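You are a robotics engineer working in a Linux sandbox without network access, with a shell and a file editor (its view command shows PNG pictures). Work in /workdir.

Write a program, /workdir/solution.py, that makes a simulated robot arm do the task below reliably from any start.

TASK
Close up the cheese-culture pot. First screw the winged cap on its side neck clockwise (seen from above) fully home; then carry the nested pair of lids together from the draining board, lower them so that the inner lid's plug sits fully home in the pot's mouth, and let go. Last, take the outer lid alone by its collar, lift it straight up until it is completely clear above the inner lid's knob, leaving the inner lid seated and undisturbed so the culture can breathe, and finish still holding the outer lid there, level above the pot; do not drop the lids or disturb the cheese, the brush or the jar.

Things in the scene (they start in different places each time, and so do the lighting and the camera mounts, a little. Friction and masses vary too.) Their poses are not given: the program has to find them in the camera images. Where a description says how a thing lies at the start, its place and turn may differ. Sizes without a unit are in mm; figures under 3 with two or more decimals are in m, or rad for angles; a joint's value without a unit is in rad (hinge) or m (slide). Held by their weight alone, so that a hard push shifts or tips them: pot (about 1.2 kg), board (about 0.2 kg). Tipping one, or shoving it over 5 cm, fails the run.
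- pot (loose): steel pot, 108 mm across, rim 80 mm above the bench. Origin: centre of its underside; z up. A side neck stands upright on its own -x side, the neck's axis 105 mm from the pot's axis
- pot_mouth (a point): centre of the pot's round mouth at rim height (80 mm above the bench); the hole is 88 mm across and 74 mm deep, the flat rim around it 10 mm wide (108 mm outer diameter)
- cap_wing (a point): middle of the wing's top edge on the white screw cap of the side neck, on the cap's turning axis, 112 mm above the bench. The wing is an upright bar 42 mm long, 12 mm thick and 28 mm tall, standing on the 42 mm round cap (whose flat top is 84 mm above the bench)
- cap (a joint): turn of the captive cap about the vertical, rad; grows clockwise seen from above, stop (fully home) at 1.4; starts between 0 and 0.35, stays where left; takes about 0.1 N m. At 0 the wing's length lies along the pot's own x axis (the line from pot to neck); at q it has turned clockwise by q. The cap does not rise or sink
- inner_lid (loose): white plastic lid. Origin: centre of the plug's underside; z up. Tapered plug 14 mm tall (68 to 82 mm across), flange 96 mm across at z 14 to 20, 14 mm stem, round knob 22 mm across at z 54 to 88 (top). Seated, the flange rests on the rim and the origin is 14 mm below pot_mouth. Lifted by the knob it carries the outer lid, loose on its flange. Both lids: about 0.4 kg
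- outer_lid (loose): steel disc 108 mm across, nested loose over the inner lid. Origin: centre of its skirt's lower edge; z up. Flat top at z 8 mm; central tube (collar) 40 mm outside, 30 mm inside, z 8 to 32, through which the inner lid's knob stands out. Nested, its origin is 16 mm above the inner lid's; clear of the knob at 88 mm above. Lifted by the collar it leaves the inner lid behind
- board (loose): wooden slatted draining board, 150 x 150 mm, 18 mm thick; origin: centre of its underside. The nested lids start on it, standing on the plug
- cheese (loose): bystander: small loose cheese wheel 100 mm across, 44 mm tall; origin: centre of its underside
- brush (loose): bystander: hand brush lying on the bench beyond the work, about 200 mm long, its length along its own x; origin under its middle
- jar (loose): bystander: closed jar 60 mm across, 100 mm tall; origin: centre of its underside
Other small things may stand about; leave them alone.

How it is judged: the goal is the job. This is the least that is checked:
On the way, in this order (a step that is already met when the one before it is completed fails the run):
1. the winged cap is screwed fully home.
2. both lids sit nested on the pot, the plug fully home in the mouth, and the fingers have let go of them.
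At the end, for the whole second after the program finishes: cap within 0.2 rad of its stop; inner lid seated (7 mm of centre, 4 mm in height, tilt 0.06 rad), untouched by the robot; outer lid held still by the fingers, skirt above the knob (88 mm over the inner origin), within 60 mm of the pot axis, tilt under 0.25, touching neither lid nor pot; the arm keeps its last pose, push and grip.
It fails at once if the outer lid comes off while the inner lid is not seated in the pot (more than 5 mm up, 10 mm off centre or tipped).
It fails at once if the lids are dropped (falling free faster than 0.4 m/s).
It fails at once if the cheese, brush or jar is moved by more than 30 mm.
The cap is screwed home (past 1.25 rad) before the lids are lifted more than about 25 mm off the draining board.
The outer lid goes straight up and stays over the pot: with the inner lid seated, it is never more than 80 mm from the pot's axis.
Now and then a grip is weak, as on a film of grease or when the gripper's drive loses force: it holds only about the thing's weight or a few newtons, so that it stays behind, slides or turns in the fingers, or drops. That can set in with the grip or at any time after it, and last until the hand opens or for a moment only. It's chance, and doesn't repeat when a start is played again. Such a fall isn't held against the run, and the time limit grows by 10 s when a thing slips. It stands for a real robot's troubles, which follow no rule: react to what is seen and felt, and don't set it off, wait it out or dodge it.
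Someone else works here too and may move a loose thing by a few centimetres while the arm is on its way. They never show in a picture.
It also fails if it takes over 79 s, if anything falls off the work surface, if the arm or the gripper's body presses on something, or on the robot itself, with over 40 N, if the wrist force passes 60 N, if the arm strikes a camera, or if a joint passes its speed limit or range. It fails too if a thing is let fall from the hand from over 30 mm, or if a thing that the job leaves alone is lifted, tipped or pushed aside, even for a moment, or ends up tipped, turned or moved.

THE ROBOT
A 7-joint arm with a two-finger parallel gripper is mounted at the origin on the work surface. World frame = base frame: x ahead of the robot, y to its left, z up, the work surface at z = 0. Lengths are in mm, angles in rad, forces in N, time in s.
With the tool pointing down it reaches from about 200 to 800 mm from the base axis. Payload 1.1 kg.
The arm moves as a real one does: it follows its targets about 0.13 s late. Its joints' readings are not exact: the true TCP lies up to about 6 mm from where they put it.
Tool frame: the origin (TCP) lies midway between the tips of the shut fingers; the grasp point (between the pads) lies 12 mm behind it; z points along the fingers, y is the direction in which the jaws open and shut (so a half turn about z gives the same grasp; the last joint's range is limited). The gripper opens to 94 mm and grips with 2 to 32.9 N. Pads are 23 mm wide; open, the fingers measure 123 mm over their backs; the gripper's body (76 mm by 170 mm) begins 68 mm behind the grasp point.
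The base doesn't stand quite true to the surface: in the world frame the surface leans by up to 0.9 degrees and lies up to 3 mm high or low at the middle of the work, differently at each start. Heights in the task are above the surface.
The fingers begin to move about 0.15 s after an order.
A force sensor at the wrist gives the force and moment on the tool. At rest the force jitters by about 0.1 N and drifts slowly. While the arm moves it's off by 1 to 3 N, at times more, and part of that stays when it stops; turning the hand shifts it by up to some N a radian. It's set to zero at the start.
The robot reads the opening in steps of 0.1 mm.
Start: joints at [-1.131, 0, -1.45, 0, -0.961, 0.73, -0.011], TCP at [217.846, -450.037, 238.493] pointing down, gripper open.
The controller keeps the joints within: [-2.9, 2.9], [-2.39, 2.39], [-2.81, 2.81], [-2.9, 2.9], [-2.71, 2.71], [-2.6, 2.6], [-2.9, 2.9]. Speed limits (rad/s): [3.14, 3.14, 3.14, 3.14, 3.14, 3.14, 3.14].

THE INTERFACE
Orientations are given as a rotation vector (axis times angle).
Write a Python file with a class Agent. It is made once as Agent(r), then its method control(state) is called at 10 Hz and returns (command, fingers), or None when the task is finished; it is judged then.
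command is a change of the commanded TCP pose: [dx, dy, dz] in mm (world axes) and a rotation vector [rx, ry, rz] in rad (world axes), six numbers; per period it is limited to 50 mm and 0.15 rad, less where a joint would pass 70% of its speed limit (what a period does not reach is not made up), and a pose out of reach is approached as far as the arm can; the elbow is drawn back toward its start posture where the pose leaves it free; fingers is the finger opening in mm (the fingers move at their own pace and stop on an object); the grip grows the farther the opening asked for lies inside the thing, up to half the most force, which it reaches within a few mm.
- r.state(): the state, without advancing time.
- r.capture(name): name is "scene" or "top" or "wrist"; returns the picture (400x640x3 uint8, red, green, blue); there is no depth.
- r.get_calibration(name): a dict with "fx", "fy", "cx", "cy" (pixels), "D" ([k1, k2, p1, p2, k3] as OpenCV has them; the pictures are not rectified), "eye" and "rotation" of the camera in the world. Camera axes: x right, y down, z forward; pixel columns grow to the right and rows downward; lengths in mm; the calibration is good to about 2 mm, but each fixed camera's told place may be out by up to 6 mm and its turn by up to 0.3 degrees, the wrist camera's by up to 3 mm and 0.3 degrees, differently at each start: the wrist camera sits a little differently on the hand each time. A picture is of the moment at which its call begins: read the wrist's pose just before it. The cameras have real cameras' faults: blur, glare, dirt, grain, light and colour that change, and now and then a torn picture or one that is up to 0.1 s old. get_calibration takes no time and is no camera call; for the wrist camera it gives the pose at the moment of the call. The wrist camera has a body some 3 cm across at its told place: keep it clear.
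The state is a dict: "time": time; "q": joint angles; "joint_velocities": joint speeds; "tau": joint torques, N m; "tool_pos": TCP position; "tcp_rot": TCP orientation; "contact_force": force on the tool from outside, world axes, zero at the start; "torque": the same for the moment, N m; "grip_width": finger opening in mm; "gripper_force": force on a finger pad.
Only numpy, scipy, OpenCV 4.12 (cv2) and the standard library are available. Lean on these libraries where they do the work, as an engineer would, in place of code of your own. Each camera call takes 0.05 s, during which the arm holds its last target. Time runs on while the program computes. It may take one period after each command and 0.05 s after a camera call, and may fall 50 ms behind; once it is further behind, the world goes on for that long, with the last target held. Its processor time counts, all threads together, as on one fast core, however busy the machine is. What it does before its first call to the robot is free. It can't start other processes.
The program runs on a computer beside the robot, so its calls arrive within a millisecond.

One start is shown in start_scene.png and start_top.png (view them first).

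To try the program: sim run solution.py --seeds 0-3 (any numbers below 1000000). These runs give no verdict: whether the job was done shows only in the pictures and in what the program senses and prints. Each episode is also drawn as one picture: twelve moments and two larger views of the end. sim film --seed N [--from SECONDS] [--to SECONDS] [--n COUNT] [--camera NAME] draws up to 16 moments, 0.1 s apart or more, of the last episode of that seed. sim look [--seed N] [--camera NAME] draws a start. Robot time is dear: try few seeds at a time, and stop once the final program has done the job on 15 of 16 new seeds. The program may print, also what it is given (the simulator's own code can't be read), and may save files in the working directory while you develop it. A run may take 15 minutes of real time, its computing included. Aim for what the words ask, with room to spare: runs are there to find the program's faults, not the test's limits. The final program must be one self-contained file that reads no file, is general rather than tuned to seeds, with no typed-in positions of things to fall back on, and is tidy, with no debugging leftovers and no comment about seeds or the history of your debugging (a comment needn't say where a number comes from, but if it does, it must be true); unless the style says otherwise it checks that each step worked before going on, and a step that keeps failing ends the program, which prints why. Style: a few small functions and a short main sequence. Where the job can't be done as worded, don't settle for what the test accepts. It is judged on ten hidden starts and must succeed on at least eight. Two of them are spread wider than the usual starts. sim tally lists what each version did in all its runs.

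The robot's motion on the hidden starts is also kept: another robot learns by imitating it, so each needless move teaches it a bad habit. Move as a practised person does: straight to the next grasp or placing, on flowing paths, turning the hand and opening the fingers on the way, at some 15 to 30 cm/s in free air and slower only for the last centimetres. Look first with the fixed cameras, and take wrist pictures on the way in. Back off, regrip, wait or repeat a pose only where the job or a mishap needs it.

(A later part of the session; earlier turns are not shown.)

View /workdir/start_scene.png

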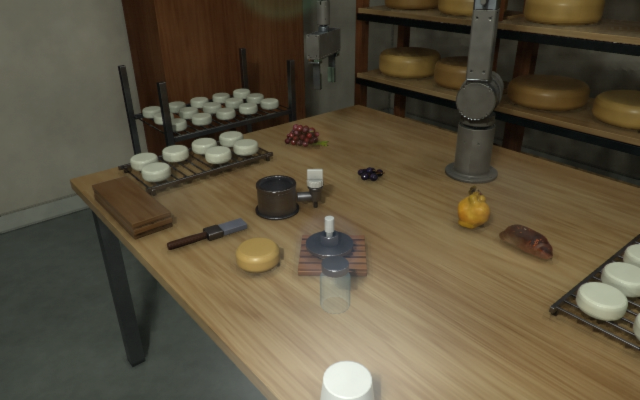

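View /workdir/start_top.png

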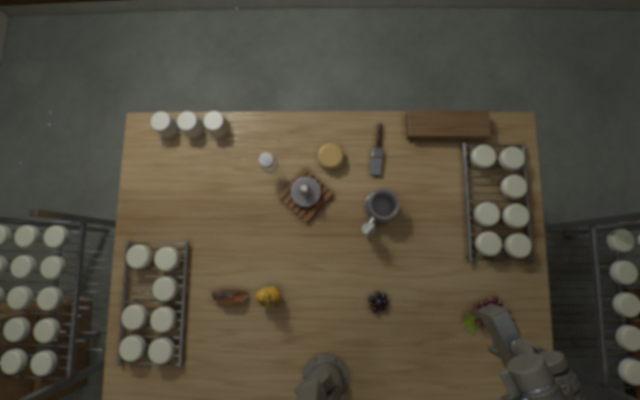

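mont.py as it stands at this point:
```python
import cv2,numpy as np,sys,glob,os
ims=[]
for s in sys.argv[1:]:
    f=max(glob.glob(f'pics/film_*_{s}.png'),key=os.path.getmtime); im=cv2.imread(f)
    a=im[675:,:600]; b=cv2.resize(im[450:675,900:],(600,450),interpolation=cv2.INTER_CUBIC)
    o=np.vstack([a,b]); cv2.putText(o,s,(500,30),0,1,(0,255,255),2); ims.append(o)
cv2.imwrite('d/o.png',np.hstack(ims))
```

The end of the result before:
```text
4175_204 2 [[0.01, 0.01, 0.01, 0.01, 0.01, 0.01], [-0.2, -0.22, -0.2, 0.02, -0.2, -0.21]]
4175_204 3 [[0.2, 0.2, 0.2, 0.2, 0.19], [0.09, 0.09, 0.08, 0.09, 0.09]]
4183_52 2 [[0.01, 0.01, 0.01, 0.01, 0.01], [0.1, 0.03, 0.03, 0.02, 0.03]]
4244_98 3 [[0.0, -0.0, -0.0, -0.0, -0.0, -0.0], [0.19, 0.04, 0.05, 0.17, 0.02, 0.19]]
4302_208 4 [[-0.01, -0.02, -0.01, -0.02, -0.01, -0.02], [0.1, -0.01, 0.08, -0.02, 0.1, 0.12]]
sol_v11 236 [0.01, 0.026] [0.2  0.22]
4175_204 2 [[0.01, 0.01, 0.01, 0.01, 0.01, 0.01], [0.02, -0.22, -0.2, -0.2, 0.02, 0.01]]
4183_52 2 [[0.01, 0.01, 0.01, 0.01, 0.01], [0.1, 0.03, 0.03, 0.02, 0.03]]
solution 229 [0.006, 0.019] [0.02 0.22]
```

```bash
cd /workdir && md5sum solution.py && sim run solution.py --seeds 18-22 | grep -v drawn; python3 mont.py 19 20 21 22
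```

View /workdir/d/o.png

```text
f7d36b9b3865b97e3ee4815e4c4ca8fc  solution.py
seed 18: ran (19.35 s)
  peaks (forces smoothed over 0.04 s; joint_speed as a share of its limit): {'wrist_N': 4.88, 'joint_speed': 0.42}; upsets: ['pot was moved 35 mm at 2.8 s']
  printed:
    Done.
seed 19: ran (18.85 s)
  peaks (forces smoothed over 0.04 s; joint_speed as a share of its limit): {'wrist_N': 7.78, 'joint_speed': 0.42}
  printed:
    Done.
seed 20: ran (18.25 s)
  peaks (forces smoothed over 0.04 s; joint_speed as a share of its limit): {'wrist_N': 4.96, 'joint_speed': 0.42}; upsets: ['pot was moved 26 mm at 2.2 s']
  printed:
    Done.
seed 21: ran (18.05 s)
  peaks (forces smoothed over 0.04 s; joint_speed as a share of its limit): {'wrist_N': 7.82, 'joint_speed': 0.42}
  printed:
    Done.
seed 22: ran (17.95 s)
  peaks (forces smoothed over 0.04 s; joint_speed as a share of its limit): {'wrist_N': 4.78, 'joint_speed': 0.42}
  printed:
    Done.
5 run
```

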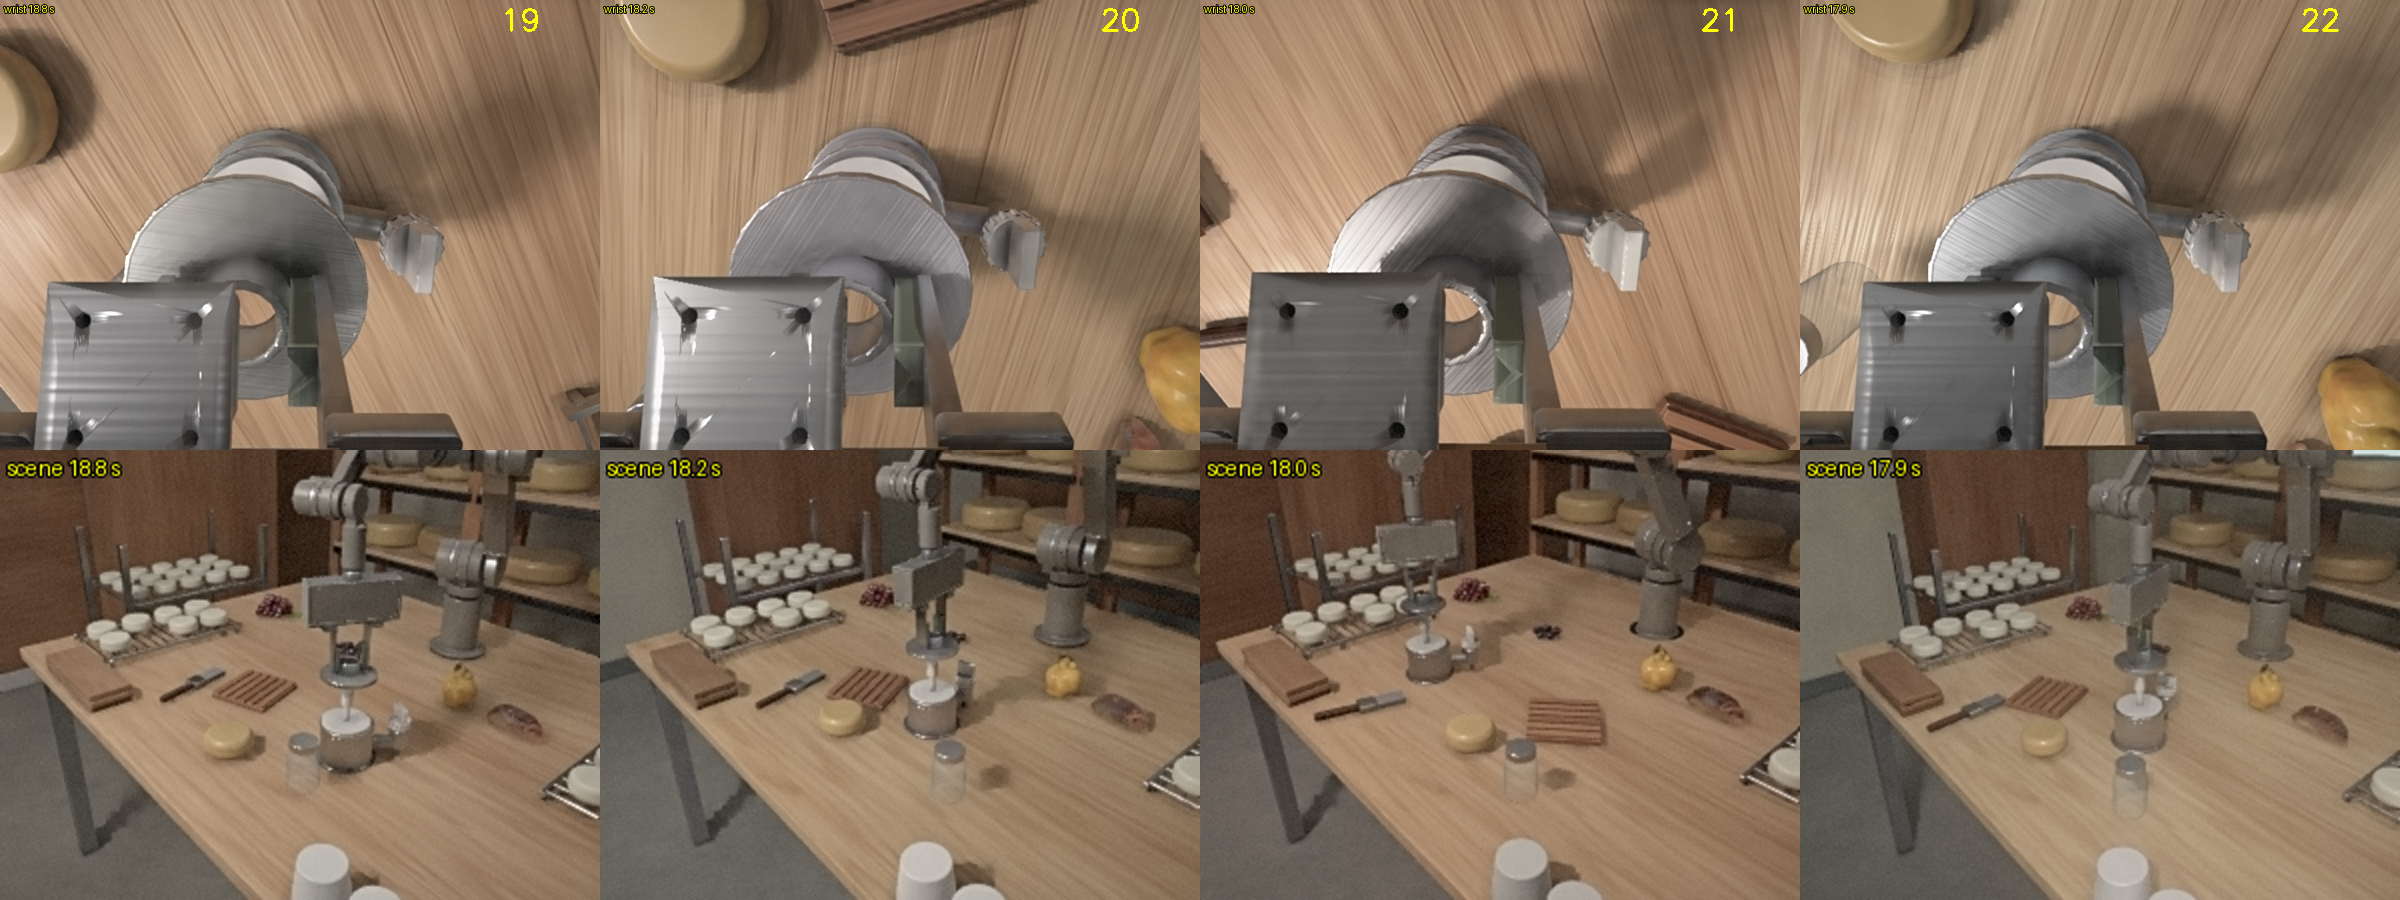

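```bash
cd /workdir && sim run solution.py --seeds 23-26 | grep -v drawn; python3 mont.py 23 24 25 26
```

View /workdir/d/o.png

```text
seed 23: ran (17.5 s)
  peaks (forces smoothed over 0.04 s; joint_speed as a share of its limit): {'wrist_N': 6.44, 'joint_speed': 0.42}; upsets: ['pot was moved 27 mm at 1.6 s']
  printed:
    Done.
seed 24: ran (21.2 s)
  peaks (forces smoothed over 0.04 s; joint_speed as a share of its limit): {'wrist_N': 7.46, 'joint_speed': 0.42}; upsets: ['pot was moved 35 mm at 2.6 s']
  printed:
    Done.
seed 25: ran (17.2 s)
  peaks (forces smoothed over 0.04 s; joint_speed as a share of its limit): {'wrist_N': 6.08, 'joint_speed': 0.42}
  printed:
    Done.
seed 26: ran (18.55 s)
  peaks (forces smoothed over 0.04 s; joint_speed as a share of its limit): {'wrist_N': 7.5, 'joint_speed': 0.42}
  printed:
    Done.
4 run
```

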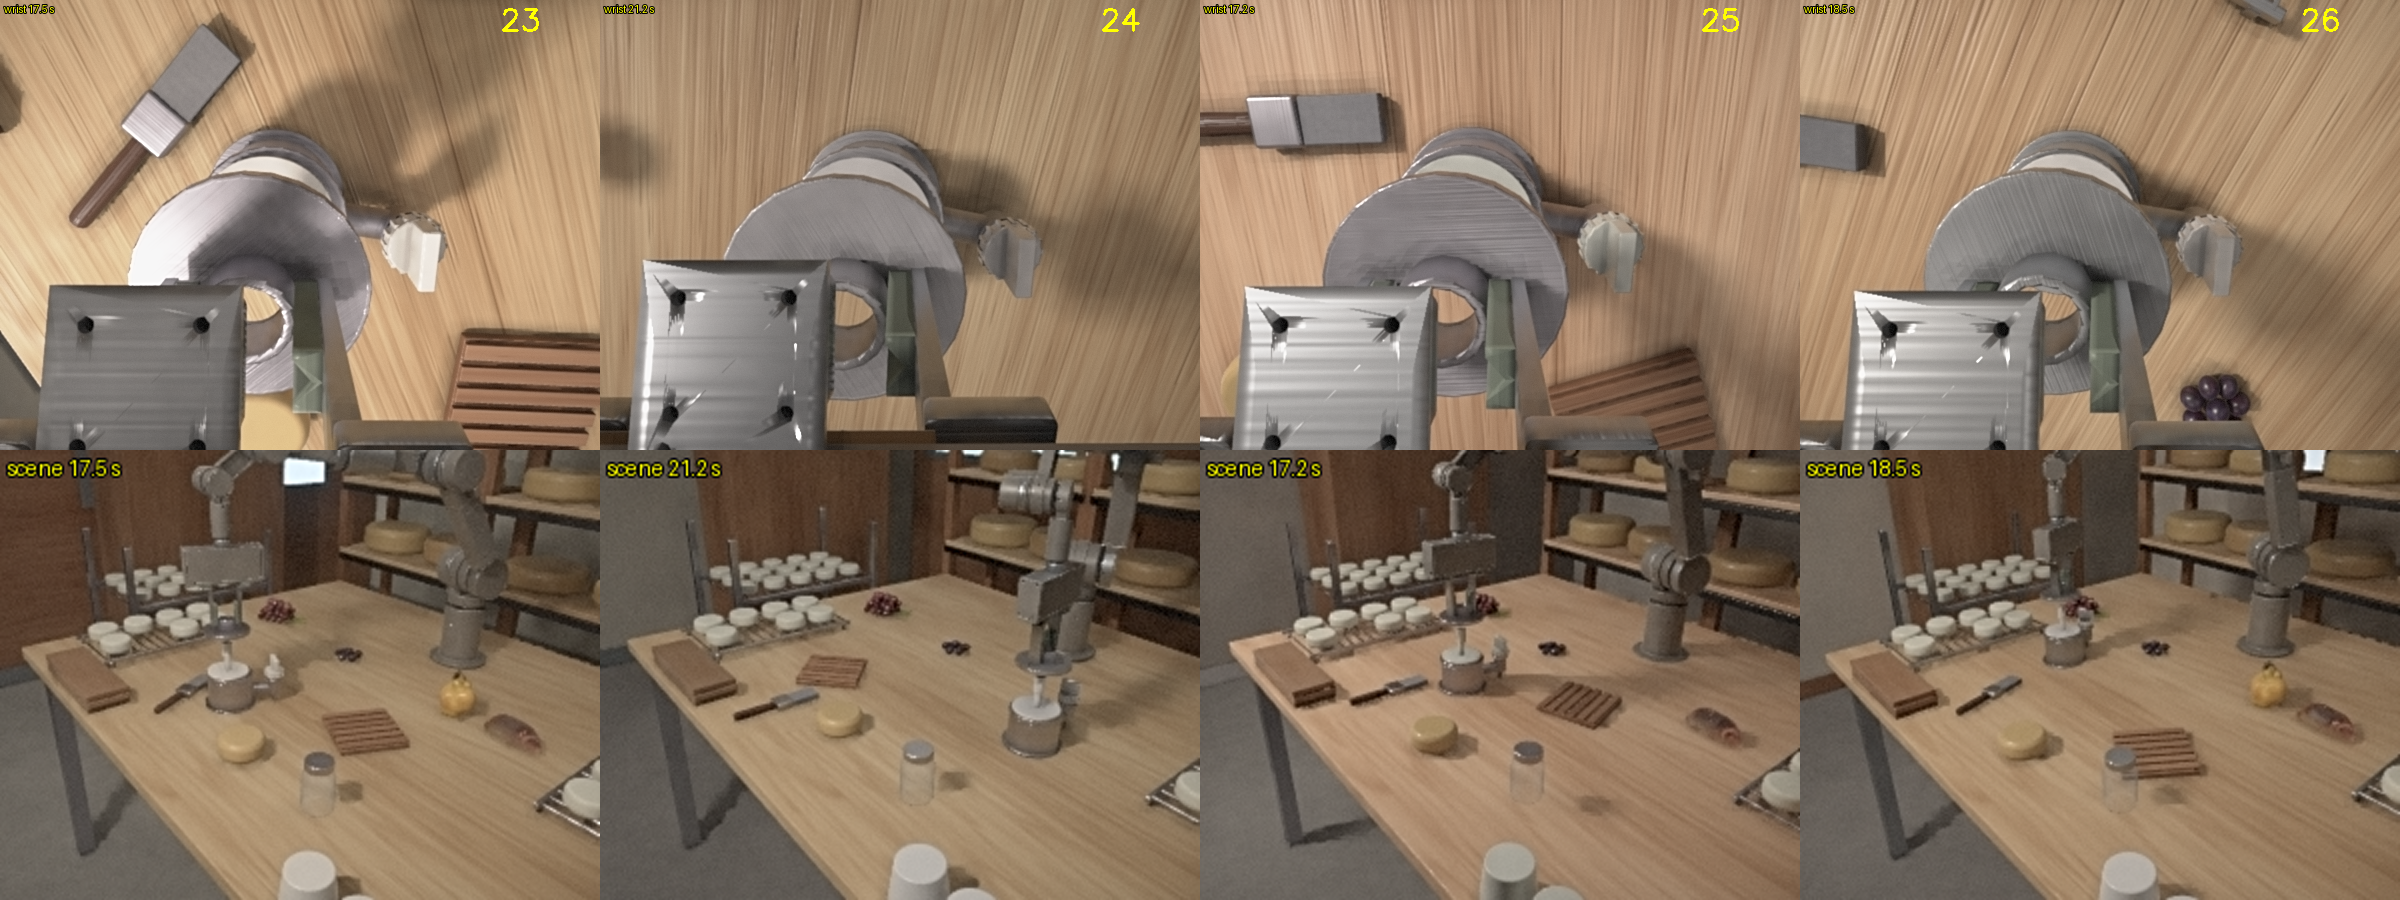

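```bash
cd /workdir && sim run solution.py --seeds 27-30 | grep -v drawn; python3 mont.py 27 28 29 30
```

View /workdir/d/o.png

```text
seed 27: ran (21.7 s)
  peaks (forces smoothed over 0.04 s; joint_speed as a share of its limit): {'wrist_N': 12.03, 'joint_speed': 0.42}; upsets: ['pot was moved 32 mm at 2.5 s']
  printed:
    Done.
seed 28: ran (18.55 s)
  peaks (forces smoothed over 0.04 s; joint_speed as a share of its limit): {'wrist_N': 7.5, 'joint_speed': 0.42}
  printed:
    Done.
seed 29: ran (17.05 s)
  peaks (forces smoothed over 0.04 s; joint_speed as a share of its limit): {'wrist_N': 7.77, 'joint_speed': 0.42}
  printed:
    Done.
seed 30: ran (17.6 s)
  peaks (forces smoothed over 0.04 s; joint_speed as a share of its limit): {'wrist_N': 6.29, 'joint_speed': 0.42}
  printed:
    Done.
4 run
```

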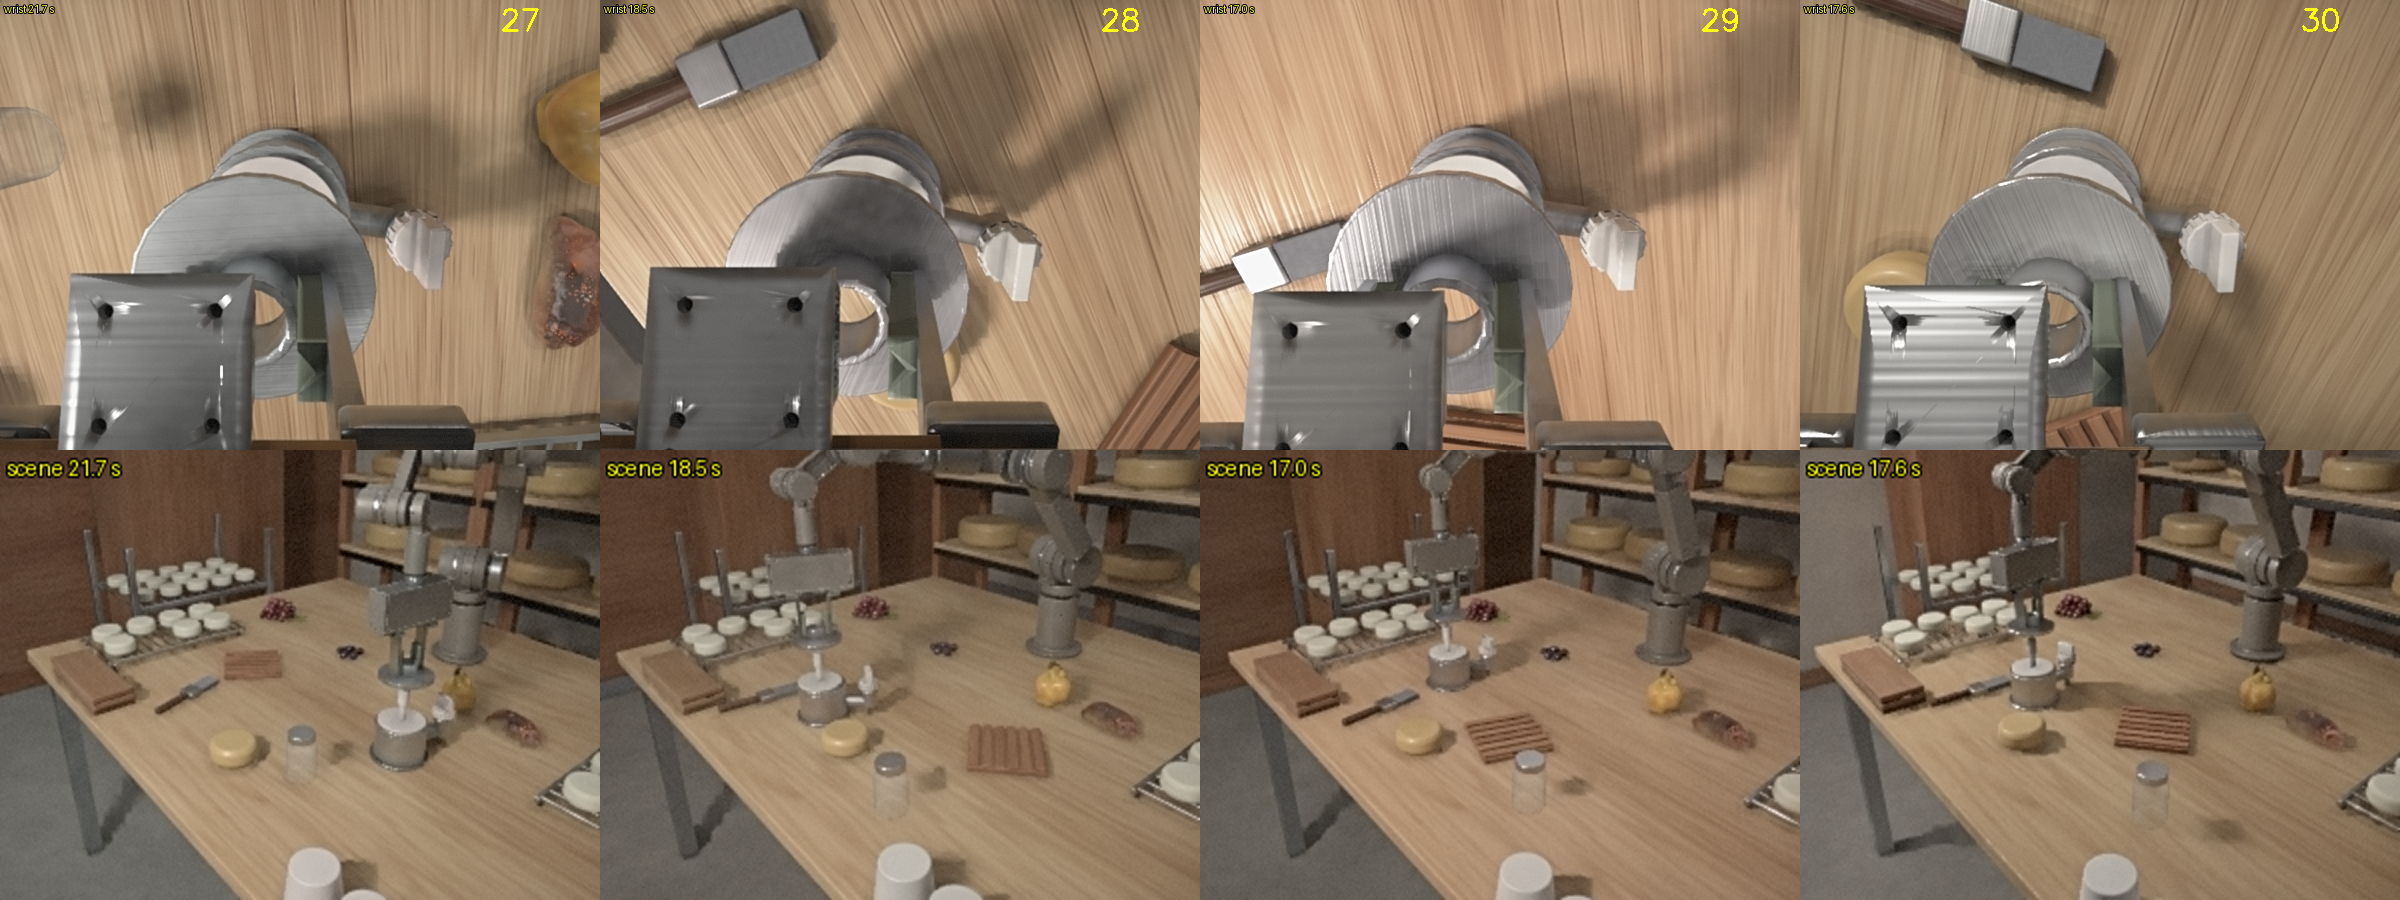

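```bash
cd /workdir && sim run solution.py --seeds 31-34 | grep -v drawn; python3 mont.py 31 32 33 34; md5sum solution.py; sim tally | tail -8
```

View /workdir/d/o.png

```text
seed 31: ran (19.2 s)
  peaks (forces smoothed over 0.04 s; joint_speed as a share of its limit): {'wrist_N': 8.35, 'joint_speed': 0.42}; upsets: ['pot was moved 18 mm at 2.5 s']
  printed:
    Done.
seed 32: ran (19.45 s)
  peaks (forces smoothed over 0.04 s; joint_speed as a share of its limit): {'wrist_N': 8.23, 'joint_speed': 0.42}
  printed:
    Done.
seed 33: ran (19.9 s)
  peaks (forces smoothed over 0.04 s; joint_speed as a share of its limit): {'wrist_N': 5.34, 'joint_speed': 0.42}; upsets: ['pot was moved 18 mm at 3.4 s']
  printed:
    Done.
seed 34: ran (18.05 s)
  peaks (forces smoothed over 0.04 s; joint_speed as a share of its limit): {'wrist_N': 7.17, 'joint_speed': 0.42}
  printed:
    Done.
4 run
f7d36b9b3865b97e3ee4815e4c4ca8fc  solution.py
version 11, dev.py: 4 runs, on seeds 4-7; peak wrist force 25 N, highest fall 31 mm, largest shift of a thing to be left alone 0 mm
version 12, dev.py: 3 runs, on seeds 4-6; peak wrist force 20 N, highest fall 0 mm, largest shift of a thing to be left alone 0 mm
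version 13, dev.py: 1 runs, on seeds 6; peak wrist force 7 N, highest fall 0 mm, largest shift of a thing to be left alone 0 mm
version 14, solution.py: 4 runs, on seeds 11-14; peak wrist force 9 N, highest fall 0 mm, largest shift of a thing to be left alone 0 mm
version 15, dev.py: 1 runs, on seeds 13; peak wrist force 6 N, highest fall 0 mm, largest shift of a thing to be left alone 0 mm
version 16, solution.py: 4 runs, on seeds 15-18; peak wrist force 36 N, highest fall 0 mm, largest shift of a thing to be left alone 0 mm
version 17, dev.py: 1 runs, on seeds 18; peak wrist force 39 N, highest fall 0 mm, largest shift of a thing to be left alone 0 mm
version 18, solution.py as it stands: 17 runs, on seeds 18-34; peak wrist force 12 N, highest fall 0 mm, largest shift of a thing to be left alone 0 mm
```

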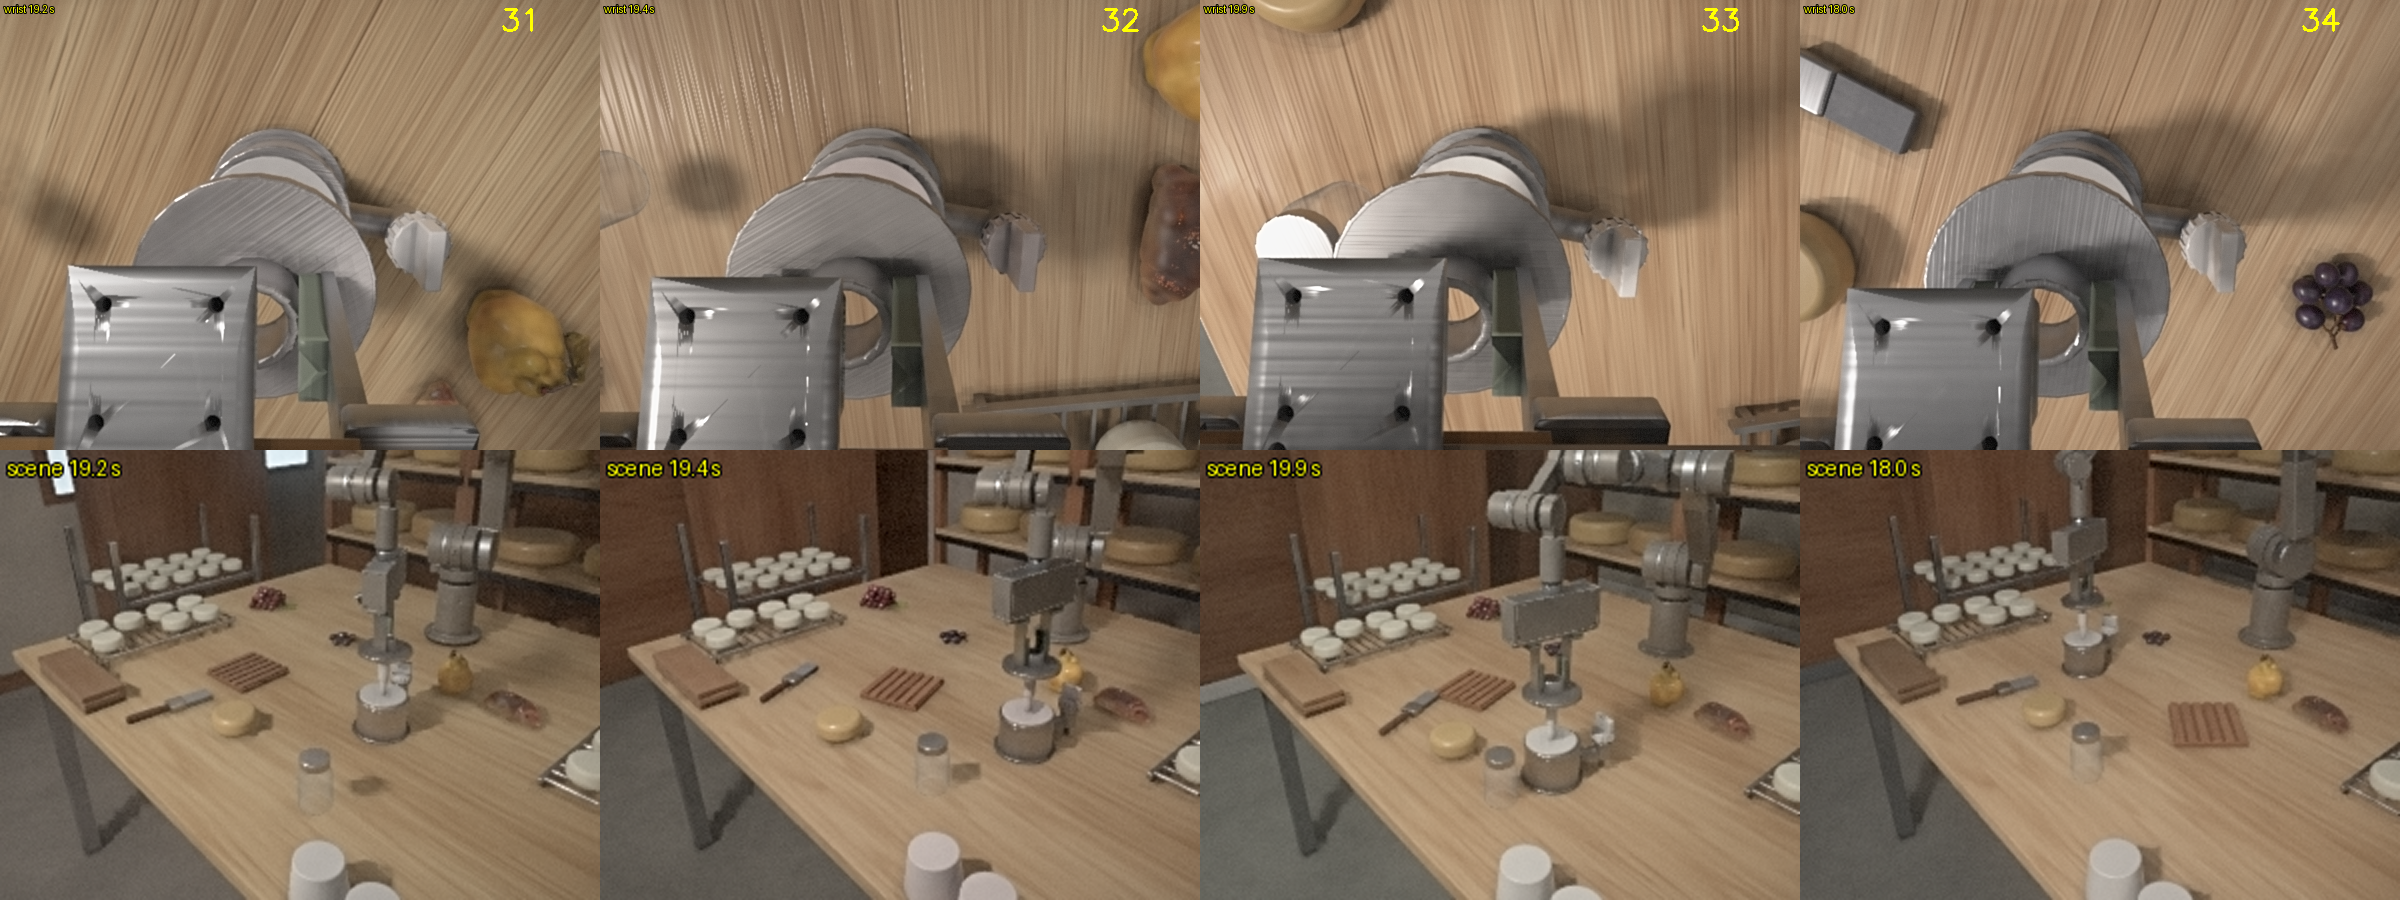

